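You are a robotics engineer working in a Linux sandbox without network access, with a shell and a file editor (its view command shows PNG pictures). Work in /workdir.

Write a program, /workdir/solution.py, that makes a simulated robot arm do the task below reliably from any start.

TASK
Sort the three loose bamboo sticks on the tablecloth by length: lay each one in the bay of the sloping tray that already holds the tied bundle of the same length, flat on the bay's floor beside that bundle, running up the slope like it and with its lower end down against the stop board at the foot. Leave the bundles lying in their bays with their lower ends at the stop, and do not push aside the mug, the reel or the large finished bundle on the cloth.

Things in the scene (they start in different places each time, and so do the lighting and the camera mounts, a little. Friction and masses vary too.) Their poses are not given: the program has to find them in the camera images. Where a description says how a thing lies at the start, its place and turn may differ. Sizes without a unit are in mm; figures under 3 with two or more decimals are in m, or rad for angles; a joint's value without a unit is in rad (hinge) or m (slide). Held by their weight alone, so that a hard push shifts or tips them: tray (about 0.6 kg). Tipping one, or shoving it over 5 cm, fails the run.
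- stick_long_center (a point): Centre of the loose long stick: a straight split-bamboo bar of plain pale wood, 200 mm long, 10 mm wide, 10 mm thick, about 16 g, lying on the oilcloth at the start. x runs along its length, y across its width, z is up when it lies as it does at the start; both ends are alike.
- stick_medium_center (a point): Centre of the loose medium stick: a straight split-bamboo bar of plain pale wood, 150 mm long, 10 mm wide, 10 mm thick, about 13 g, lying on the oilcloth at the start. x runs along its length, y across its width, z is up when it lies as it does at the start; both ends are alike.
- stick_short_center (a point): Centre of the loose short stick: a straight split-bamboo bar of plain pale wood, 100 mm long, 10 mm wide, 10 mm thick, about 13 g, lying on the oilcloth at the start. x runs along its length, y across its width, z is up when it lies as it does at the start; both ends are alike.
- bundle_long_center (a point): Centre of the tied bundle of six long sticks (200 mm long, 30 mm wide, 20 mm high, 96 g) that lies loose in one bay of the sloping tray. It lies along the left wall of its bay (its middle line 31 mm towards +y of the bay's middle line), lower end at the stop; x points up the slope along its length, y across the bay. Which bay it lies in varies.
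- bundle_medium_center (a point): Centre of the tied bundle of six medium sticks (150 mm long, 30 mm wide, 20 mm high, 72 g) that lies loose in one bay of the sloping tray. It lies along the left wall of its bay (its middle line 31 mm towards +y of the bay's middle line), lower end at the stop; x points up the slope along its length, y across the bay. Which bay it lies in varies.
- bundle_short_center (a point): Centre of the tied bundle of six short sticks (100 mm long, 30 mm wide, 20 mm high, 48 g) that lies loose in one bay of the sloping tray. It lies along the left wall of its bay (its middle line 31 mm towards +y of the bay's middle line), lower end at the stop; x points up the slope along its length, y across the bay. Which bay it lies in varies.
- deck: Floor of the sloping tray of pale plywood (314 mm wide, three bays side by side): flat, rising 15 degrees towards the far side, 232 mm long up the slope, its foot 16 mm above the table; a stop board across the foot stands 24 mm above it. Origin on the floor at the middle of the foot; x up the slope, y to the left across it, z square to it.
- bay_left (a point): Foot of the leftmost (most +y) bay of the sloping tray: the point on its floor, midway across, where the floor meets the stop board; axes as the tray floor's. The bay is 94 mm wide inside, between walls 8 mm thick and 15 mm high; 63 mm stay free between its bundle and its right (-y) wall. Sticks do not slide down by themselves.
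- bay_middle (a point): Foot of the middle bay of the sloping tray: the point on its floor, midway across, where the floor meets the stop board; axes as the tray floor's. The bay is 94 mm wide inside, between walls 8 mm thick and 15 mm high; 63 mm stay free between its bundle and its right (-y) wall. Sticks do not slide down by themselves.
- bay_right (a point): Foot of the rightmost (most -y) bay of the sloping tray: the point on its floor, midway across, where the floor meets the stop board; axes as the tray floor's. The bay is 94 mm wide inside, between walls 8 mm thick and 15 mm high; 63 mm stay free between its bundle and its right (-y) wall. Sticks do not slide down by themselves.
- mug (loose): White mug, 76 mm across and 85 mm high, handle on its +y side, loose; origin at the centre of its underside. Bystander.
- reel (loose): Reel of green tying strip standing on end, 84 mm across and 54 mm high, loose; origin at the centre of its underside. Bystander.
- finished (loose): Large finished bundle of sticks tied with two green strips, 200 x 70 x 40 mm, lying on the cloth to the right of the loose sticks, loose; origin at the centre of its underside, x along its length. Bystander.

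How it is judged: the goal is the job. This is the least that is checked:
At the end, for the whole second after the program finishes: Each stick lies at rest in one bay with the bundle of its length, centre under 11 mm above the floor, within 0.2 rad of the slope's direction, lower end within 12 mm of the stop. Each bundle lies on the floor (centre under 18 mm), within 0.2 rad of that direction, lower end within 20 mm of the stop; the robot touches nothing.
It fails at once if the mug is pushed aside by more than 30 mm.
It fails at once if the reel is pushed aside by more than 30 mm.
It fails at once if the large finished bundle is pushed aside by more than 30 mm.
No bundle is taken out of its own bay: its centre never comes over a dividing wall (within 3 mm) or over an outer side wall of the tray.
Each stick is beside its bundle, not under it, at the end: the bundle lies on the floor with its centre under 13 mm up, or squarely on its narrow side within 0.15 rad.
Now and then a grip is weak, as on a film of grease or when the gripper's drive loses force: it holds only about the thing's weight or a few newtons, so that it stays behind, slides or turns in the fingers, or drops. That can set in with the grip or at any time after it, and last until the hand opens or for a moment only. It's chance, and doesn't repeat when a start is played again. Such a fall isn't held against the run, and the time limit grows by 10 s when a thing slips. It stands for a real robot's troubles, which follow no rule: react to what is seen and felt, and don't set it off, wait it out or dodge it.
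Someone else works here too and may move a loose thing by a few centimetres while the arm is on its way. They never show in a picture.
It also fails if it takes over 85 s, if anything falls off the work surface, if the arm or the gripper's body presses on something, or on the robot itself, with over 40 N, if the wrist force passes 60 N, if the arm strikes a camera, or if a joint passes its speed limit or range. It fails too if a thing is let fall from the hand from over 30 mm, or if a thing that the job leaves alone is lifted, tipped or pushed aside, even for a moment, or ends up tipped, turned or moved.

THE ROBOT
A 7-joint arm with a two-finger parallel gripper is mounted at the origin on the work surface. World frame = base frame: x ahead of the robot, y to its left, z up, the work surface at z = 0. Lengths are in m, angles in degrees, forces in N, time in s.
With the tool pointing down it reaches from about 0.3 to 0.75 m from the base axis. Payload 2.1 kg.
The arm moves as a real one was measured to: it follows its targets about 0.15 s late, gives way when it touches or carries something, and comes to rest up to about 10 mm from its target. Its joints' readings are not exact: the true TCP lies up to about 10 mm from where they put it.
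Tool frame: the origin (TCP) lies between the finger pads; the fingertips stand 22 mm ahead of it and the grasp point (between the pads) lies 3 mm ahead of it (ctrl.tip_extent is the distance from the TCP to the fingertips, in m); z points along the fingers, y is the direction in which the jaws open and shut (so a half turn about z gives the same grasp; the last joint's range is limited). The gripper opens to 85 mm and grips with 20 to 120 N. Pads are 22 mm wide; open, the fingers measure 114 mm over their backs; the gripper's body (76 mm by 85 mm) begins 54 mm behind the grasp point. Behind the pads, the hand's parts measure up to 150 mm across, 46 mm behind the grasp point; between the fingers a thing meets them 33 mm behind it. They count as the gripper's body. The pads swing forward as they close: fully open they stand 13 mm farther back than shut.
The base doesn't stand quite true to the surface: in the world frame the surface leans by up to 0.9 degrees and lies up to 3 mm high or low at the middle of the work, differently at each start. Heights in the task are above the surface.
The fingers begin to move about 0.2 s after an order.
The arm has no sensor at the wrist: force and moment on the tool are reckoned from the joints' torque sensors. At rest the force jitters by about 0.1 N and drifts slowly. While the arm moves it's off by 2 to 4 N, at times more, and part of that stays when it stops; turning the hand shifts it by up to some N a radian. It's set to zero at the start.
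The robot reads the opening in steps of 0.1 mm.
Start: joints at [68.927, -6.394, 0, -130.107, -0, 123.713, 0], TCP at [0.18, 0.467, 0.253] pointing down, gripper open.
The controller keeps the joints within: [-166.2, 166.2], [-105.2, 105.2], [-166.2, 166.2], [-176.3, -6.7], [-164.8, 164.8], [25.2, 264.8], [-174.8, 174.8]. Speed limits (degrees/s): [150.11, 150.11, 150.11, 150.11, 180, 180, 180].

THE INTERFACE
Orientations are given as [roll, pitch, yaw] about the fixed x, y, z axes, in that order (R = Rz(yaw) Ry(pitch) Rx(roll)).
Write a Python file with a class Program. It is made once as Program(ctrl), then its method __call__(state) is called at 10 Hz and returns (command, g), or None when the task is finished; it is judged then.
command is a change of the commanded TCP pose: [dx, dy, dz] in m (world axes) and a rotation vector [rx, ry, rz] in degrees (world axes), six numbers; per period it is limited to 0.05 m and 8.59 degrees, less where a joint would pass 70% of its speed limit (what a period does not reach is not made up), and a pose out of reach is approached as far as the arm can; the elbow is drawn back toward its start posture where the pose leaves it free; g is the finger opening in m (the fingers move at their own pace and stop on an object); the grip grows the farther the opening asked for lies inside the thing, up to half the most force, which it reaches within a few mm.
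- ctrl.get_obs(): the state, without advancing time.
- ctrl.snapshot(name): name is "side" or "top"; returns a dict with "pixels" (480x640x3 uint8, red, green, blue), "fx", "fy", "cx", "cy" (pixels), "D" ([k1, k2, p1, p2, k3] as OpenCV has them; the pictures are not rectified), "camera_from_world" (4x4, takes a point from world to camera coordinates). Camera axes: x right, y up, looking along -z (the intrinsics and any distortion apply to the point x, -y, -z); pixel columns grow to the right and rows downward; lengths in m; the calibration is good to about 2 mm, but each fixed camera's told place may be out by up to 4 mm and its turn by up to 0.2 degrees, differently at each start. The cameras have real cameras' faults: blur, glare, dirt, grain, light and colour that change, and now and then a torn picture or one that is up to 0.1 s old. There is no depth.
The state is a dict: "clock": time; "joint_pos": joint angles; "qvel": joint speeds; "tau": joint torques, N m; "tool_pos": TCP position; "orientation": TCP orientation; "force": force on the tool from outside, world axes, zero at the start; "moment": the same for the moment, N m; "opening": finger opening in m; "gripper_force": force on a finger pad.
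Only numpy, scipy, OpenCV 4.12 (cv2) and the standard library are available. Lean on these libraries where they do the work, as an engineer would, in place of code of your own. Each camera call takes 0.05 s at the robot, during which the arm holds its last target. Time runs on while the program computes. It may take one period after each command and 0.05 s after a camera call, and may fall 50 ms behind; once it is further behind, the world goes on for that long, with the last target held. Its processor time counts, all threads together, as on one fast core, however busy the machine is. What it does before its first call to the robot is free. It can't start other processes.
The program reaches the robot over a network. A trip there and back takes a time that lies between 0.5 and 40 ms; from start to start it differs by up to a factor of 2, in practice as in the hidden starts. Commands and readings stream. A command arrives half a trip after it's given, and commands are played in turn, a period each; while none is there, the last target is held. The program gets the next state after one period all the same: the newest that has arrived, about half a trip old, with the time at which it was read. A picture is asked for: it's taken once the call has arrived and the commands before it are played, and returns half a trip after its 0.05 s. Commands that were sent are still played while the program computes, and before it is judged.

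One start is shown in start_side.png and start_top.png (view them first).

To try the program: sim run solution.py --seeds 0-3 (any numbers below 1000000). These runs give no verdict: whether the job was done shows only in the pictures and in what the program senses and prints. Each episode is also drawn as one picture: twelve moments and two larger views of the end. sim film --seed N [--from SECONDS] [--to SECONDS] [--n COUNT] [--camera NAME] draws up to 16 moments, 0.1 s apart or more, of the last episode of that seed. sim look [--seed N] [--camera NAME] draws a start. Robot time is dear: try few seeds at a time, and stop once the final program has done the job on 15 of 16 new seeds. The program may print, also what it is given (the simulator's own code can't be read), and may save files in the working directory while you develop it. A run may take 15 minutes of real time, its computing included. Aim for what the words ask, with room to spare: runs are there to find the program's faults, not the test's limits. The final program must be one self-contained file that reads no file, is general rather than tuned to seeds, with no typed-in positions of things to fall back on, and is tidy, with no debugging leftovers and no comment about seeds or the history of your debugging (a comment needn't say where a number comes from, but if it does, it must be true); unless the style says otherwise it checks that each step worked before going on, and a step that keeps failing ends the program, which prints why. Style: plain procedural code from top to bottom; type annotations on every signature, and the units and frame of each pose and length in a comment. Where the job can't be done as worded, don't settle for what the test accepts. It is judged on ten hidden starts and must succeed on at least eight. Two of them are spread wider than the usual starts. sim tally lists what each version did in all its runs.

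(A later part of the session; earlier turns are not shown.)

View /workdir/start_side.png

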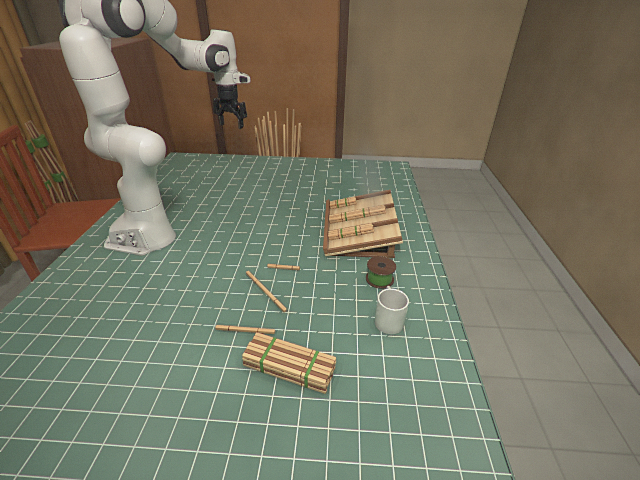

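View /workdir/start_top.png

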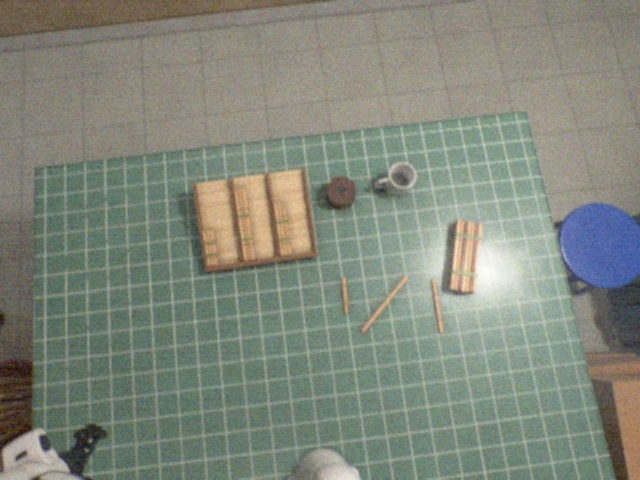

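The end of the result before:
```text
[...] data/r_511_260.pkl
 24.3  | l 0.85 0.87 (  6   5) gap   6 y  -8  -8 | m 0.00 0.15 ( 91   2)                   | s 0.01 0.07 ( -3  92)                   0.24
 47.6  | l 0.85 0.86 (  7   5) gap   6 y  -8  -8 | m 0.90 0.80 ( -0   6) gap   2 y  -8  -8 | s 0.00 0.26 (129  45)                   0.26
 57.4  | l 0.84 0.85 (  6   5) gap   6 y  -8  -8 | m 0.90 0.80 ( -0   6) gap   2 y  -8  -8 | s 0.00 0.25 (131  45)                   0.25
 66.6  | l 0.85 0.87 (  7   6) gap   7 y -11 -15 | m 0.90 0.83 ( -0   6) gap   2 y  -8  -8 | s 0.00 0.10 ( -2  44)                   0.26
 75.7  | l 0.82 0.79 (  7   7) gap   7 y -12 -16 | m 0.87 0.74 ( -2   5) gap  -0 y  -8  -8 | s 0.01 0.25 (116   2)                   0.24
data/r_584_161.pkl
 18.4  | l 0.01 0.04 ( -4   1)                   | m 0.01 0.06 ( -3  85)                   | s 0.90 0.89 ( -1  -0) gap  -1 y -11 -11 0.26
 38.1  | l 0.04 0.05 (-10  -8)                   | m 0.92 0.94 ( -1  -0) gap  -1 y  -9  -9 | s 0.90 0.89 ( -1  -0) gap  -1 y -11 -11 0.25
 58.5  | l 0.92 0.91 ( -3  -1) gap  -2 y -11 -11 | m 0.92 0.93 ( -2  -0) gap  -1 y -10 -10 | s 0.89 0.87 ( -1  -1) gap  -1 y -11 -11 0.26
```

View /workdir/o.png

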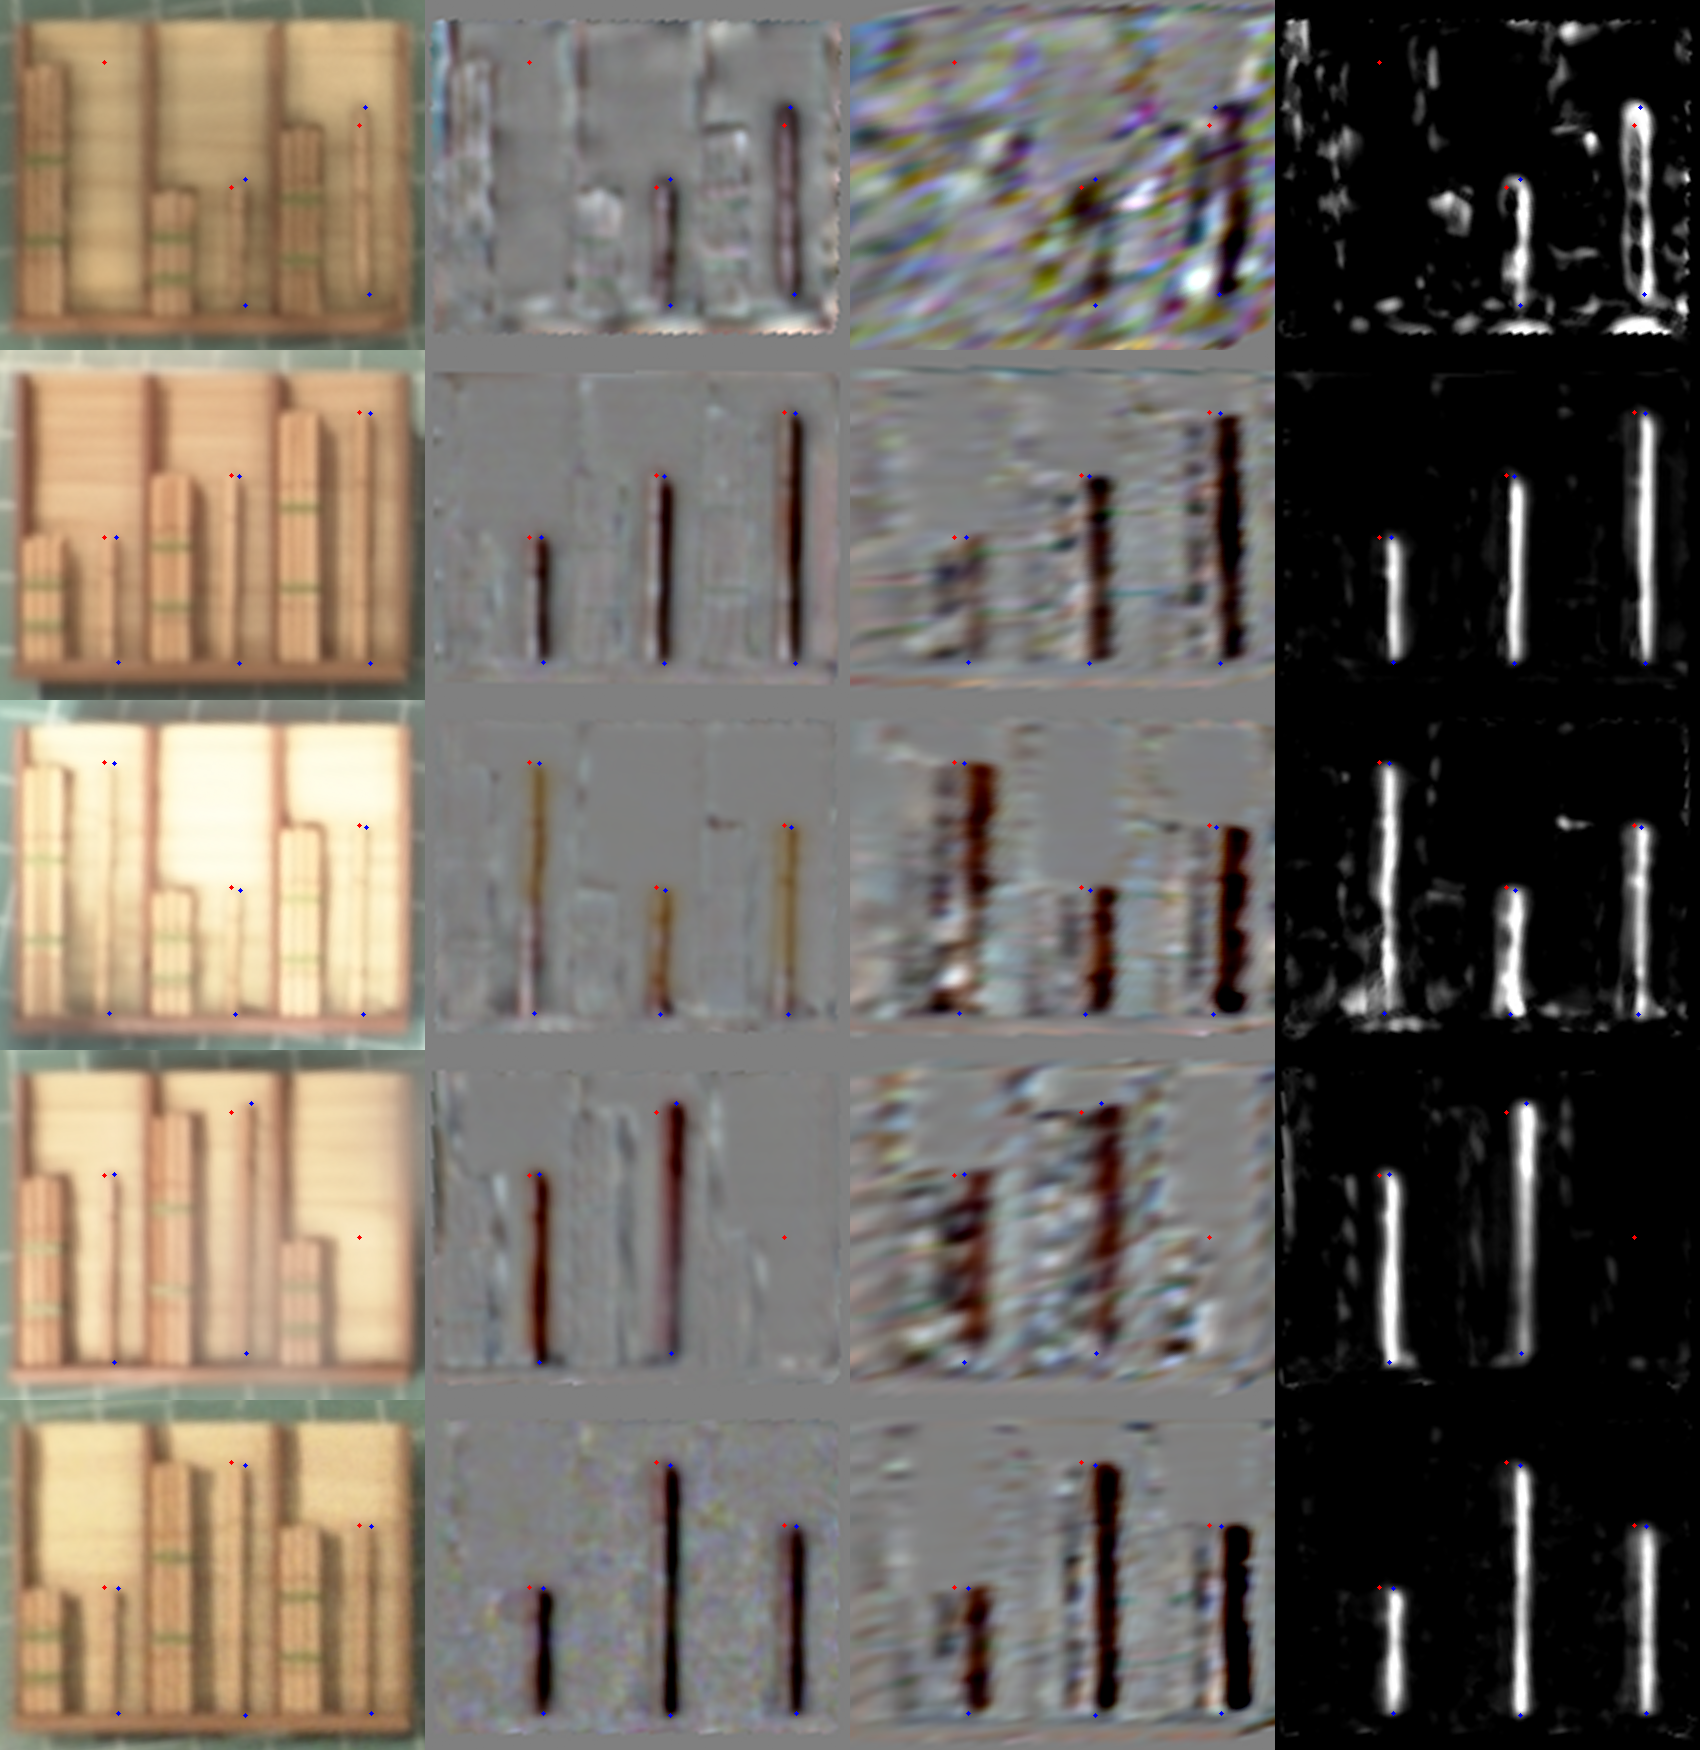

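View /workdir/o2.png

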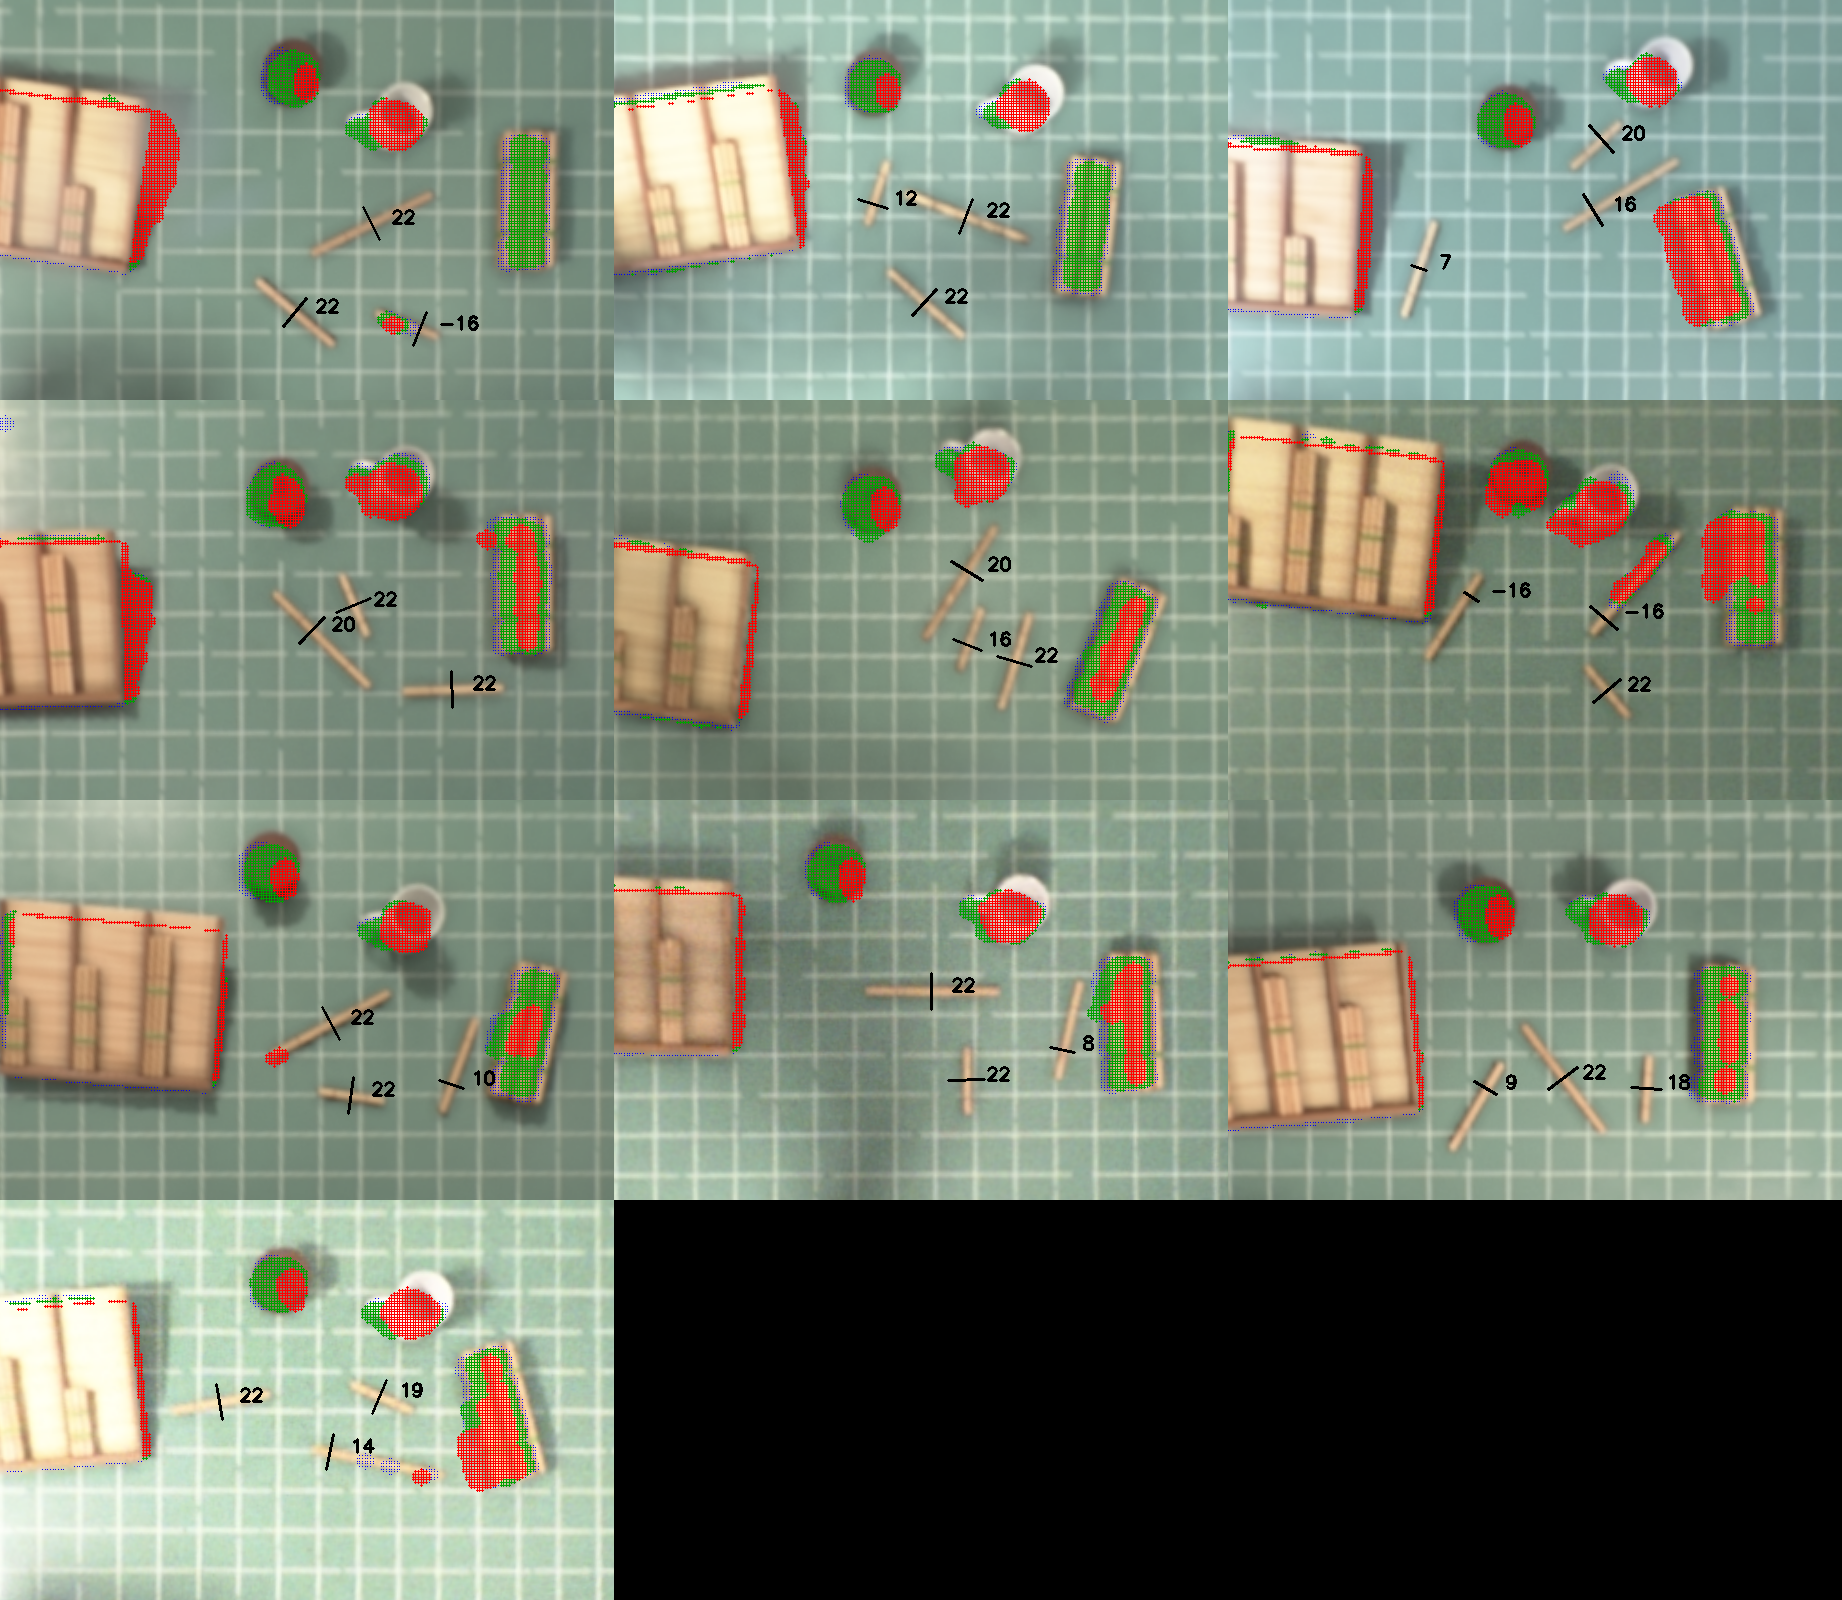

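```bash
cd /workdir; cat > tim.py <<'E'
import pickle,numpy as np,sys,itertools
np.set_printoptions(precision=0,suppress=True,linewidth=200)
log,rec=pickle.load(open(sys.argv[1],'rb'))
gs=[(k,list(g)) for k,g in itertools.groupby(log,key=lambda l:l[0])]
for (k,g),(_,n) in zip(gs,gs[1:]):
    if g[0][1]['clock']>float(sys.argv[2]):break
    print(f"{g[0][1]['clock']:5.1f} {n[0][1]['clock']-g[0][1]['clock']:4.1f} {k:36s}",np.abs([l[1]['qvel'] for l in g]).max(0),'trim',g[-1][4][:3]*1e3,np.degrees(g[-1][4][3:]).round(1).tolist(),'err',(g[-1][2]-n[0][1]['tool_pos'])*1e3)
E
python3 tim.py data/r_503_179.pkl 60
```

```text
  0.0  2.5 pick/move                            [36.  3. 28.  9.  3. 11. 41.] trim [ 1. -0. -1.] [-0.1, -0.2, 0.3] err [-0. -8. -3.]
  2.5  0.3 pick/settle/hold                     [18.  0. 12.  4.  0.  5. 15.] trim [ 3. -1. -2.] [-0.4, -0.5, 0.8] err [ 1. -3. -1.]
  2.9  2.1 pick/lower                           [13. 25. 17.  5. 22. 23. 16.] trim [ 5. -3. -2.] [-0.0, -1.0, 0.4] err [-1. -0. -5.]
  4.9  0.7 pick/hold                            [5. 3. 5. 2. 4. 1. 2.] trim [-1. -2. -0.] [-0.3, -0.4, 0.3] err [-5.  1. -2.]
  5.6  0.4 pick/rise                            [3. 2. 3. 2. 8. 0. 6.] trim [-5. -1. -0.] [-0.3, -0.0, -0.0] err [-3.  2. 20.]
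  6.0  0.8 pick/rise/move                       [ 4. 35.  2.  3. 12. 34.  9.] trim [-9.  1. -0.] [-0.1, 0.7, -0.3] err [-0. -2.  9.]
  6.8  1.5 inspect/move                         [ 37.  20.  41.  26.  32.  36. 124.] trim [-9.  1. -0.] [-0.1, 0.8, -0.3] err [10.  2. -0.]
  8.3  0.6 inspect/hold                         [20. 13. 11. 15.  2. 20. 38.] trim [-2. -1.  1.] [-1.2, 0.0, -0.6] err [ 7. -1.  0.]
  8.9  2.0 place/move                           [29.  9. 25.  7. 42. 41. 63.] trim [-1.  0.  1.] [-1.4, -0.1, -0.5] err [11.  3. -1.]
 10.9  0.5 place/settle/hold                    [19.  5. 10.  1. 28. 13. 37.] trim [ 6.  3. -0.] [-0.2, -0.7, 0.4] err [ 4. -2. -2.]
 11.4  1.7 place/lower                          [ 4. 19.  3.  8.  8. 11.  9.] trim [ 8. -1.  0.] [0.4, -1.3, 0.4] err [ 3. -0. -7.]
 13.1  0.5 place/slide_to_stop/hold             [0. 1. 1. 1. 0. 1. 1.] trim [ 6. -1.  1.] [0.2, -1.3, 0.4] err [-2.  1.  0.]
 13.6  1.6 place/slide_to_stop                  [1. 2. 1. 4. 0. 4. 0.] trim [4. 0. 8.] [-0.1, -0.9, 0.3] err [-10.  -2.  -2.]
 15.2  0.4 place/release/hold                   [0. 2. 0. 4. 0. 2. 0.] trim [-0. -1.  6.] [-0.1, -0.9, 0.3] err [ 1.  0. -1.]
 15.6  0.4 withdraw/rise                        [0. 4. 0. 0. 0. 0. 0.] trim [-0. -1.  6.] [-0.1, -0.8, 0.3] err [-10.  -1.  12.]
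 16.0  0.7 withdraw/rise/move                   [ 0. 27.  0.  9.  3. 20.  2.] trim [-10.  -0.   3.] [-0.1, 0.6, 0.4] err [-6.  1.  5.]
 16.7  1.8 withdraw/move                        [34. 22. 20.  9. 22. 38. 68.] trim [-11.  -0.   2.] [-0.1, 0.8, 0.2] err [-1. -3.  5.]
 18.5  0.2 withdraw/hold                        [13.  6.  2.  0.  7.  8. 13.] trim [-11.  -2.   4.] [-0.2, 0.9, -0.3] err [ 7. -2.  1.]
 18.7  3.1 pick/move                            [39. 14. 33.  9.  6.  5. 81.] trim [-10.  -2.   5.] [-0.2, 1.0, -0.6] err [18. -4. -8.]
 21.8  0.9 pick/settle/hold                     [16.  5.  8.  5.  2.  4. 33.] trim [ 3. -2. -2.] [0.5, -0.9, 0.6] err [7. 0. 0.]
 22.7  2.1 pick/lower                           [ 5. 18.  5.  2.  1. 17.  1.] trim [ 7. -3. -2.] [0.3, -1.3, 0.5] err [-0. -1. -4.]
 24.7  0.7 pick/hold                            [1. 1. 1. 3. 1. 2. 0.] trim [ 2. -3.  0.] [-0.2, -0.8, 0.8] err [-4.  1. -2.]
 25.4  0.4 pick/rise                            [1. 1. 1. 0. 2. 0. 0.] trim [-2. -2.  0.] [-0.3, -0.4, 0.6] err [-5.  2. 19.]
 25.8  0.8 pick/rise/move                       [ 1. 27.  0.  4.  3. 26.  3.] trim [-9.  1.  0.] [-0.2, 0.6, 0.0] err [-1. -1.  5.]
 26.6  1.9 inspect/move                         [ 42.  17.  16.  28.  30.  25. 109.] trim [-9.  1.  0.] [-0.2, 0.8, -0.1] err [ 3. -4.  7.]
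 28.5  0.6 inspect/hold                         [14.  1.  6.  1.  0. 10. 33.] trim [-4. -2.  6.] [-0.6, 0.2, -0.8] err [ 2. -1.  2.]
 29.1  1.6 place/move                           [17. 20. 19. 17. 16. 40. 29.] trim [-4. -3.  7.] [-0.7, 0.1, -0.8] err [18. 11. -8.]
 30.8  0.6 place/settle/hold                    [ 8. 12.  1. 10. 12. 14. 18.] trim [ 3.  6. -1.] [0.7, -0.3, 0.4] err [ 5.  3. -2.]
 31.4  1.5 place/lower                          [ 3. 17.  2.  7.  4. 10.  4.] trim [7. 4. 1.] [0.7, -1.0, 0.6] err [ 2. -0. -4.]
 32.9  0.5 place/slide_to_stop/hold             [2. 2. 2. 2. 1. 1. 1.] trim [4. 3. 3.] [0.6, -1.0, 0.6] err [-2. -1. -1.]
 33.4  1.5 place/slide_to_stop                  [2. 2. 2. 4. 1. 3. 1.] trim [4. 0. 7.] [0.6, -0.6, 0.4] err [-9. -1. -1.]
 34.9  0.4 place/release/hold                   [2. 2. 1. 4. 2. 3. 0.] trim [-0.  0.  6.] [0.6, -0.7, 0.3] err [-1.  1. -1.]
 35.3  0.4 withdraw/rise                        [1. 4. 1. 1. 1. 0. 0.] trim [-2.  0.  6.] [0.5, -0.6, 0.4] err [-9. -4. 12.]
 35.7  0.7 withdraw/rise/move                   [ 2. 20.  1.  8.  0. 16.  0.] trim [-9. -5.  3.] [-0.2, 0.6, 0.3] err [-3. -1.  4.]
 36.4  1.5 withdraw/move                        [31. 23. 17.  7. 20. 40. 46.] trim [-10.  -4.   2.] [-0.3, 0.8, 0.3] err [-3. -3.  2.]
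 37.9  0.2 withdraw/hold                        [ 9. 11.  1.  6.  9.  8. 10.] trim [-10.  -5.   2.] [-0.2, 0.8, -0.2] err [ 5.  0. -0.]
 38.1  2.6 pick/move                            [37. 16. 27. 10.  9.  7. 40.] trim [-9. -3.  3.] [-0.1, 0.9, -0.6] err [18. -0. -6.]
 40.7  0.8 pick/settle/hold                     [16.  7.  9.  6.  3.  4. 14.] trim [ 3. -1. -2.] [0.7, -0.7, 0.5] err [ 7. -0.  0.]
 41.5  2.1 pick/lower                           [ 6. 17.  7.  2.  0. 17.  1.] trim [ 7. -1. -2.] [0.7, -1.2, 0.5] err [-1. -1. -4.]
 43.6  0.7 pick/hold                            [3. 0. 3. 2. 4. 4. 0.] trim [2. 1. 1.] [0.2, -0.7, 0.5] err [-5. -0. -1.]
 44.3  0.4 pick/rise                            [0. 2. 2. 1. 2. 0. 2.] trim [-3.  0.  1.] [0.0, -0.3, 0.1] err [-6. -1. 19.]
 44.7  0.8 pick/rise/move                       [ 1. 27.  0.  4.  3. 25.  3.] trim [-10.  -0.   1.] [-0.1, 0.7, -0.2] err [ 1. -1.  4.]
 45.5  1.5 inspect/move                         [39. 13. 15. 16. 29. 19. 49.] trim [-9.  0. -0.] [-0.2, 0.9, -0.3] err [ 4. -7.  7.]
 47.0  0.6 inspect/hold                         [15.  2.  6.  1.  4.  9.  8.] trim [-4. -6.  7.] [-1.0, -0.4, -0.1] err [ 4. -2.  0.]
 47.6  1.6 place/move                           [25.  3. 20. 14. 31. 57. 48.] trim [-4. -6.  7.] [-1.1, -0.6, -0.0] err [10.  9. -9.]
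 49.1  0.6 place/settle/hold                    [12.  3.  4.  4. 25. 21. 34.] trim [ 5.  2. -1.] [0.3, -0.8, 0.6] err [ 4.  3. -2.]
 49.7  1.7 place/lower                          [ 2. 19.  2.  7.  5. 11.  5.] trim [7. 1. 0.] [0.7, -1.1, 0.5] err [ 2.  0. -6.]
 51.4  0.5 place/slide_to_stop/hold             [0. 0. 0. 1. 0. 0. 0.] trim [6. 1. 2.] [0.5, -1.1, 0.5] err [-2.  0. -0.]
 51.9  1.5 place/slide_to_stop                  [2. 2. 2. 3. 1. 3. 0.] trim [5. 0. 6.] [0.3, -0.5, -0.0] err [-11.  -1.  -2.]
 53.4  0.4 place/release/hold                   [1. 2. 1. 4. 1. 1. 0.] trim [-0.  0.  6.] [0.4, -0.7, -0.1] err [2. 1. 1.]
 53.8  0.4 withdraw/rise                        [1. 5. 1. 0. 0. 0. 0.] trim [0. 0. 6.] [0.3, -0.6, -0.1] err [-10.  -2.  12.]
 54.2  0.7 withdraw/rise/move                   [ 2. 30.  1.  9.  0. 24.  0.] trim [-10.  -3.   2.] [-0.1, 0.6, -0.1] err [-6. -1.  6.]
 54.9  1.5 withdraw/move                        [29. 24. 26. 12. 19. 42. 55.] trim [-11.  -3.   1.] [-0.2, 0.7, -0.0] err [-1.  1.  5.]
 56.4  0.2 withdraw/hold                        [12.  6.  0.  1.  7. 10. 14.] trim [-10.  -2.   3.] [-0.3, 0.9, -0.5] err [7. 0. 2.]
```

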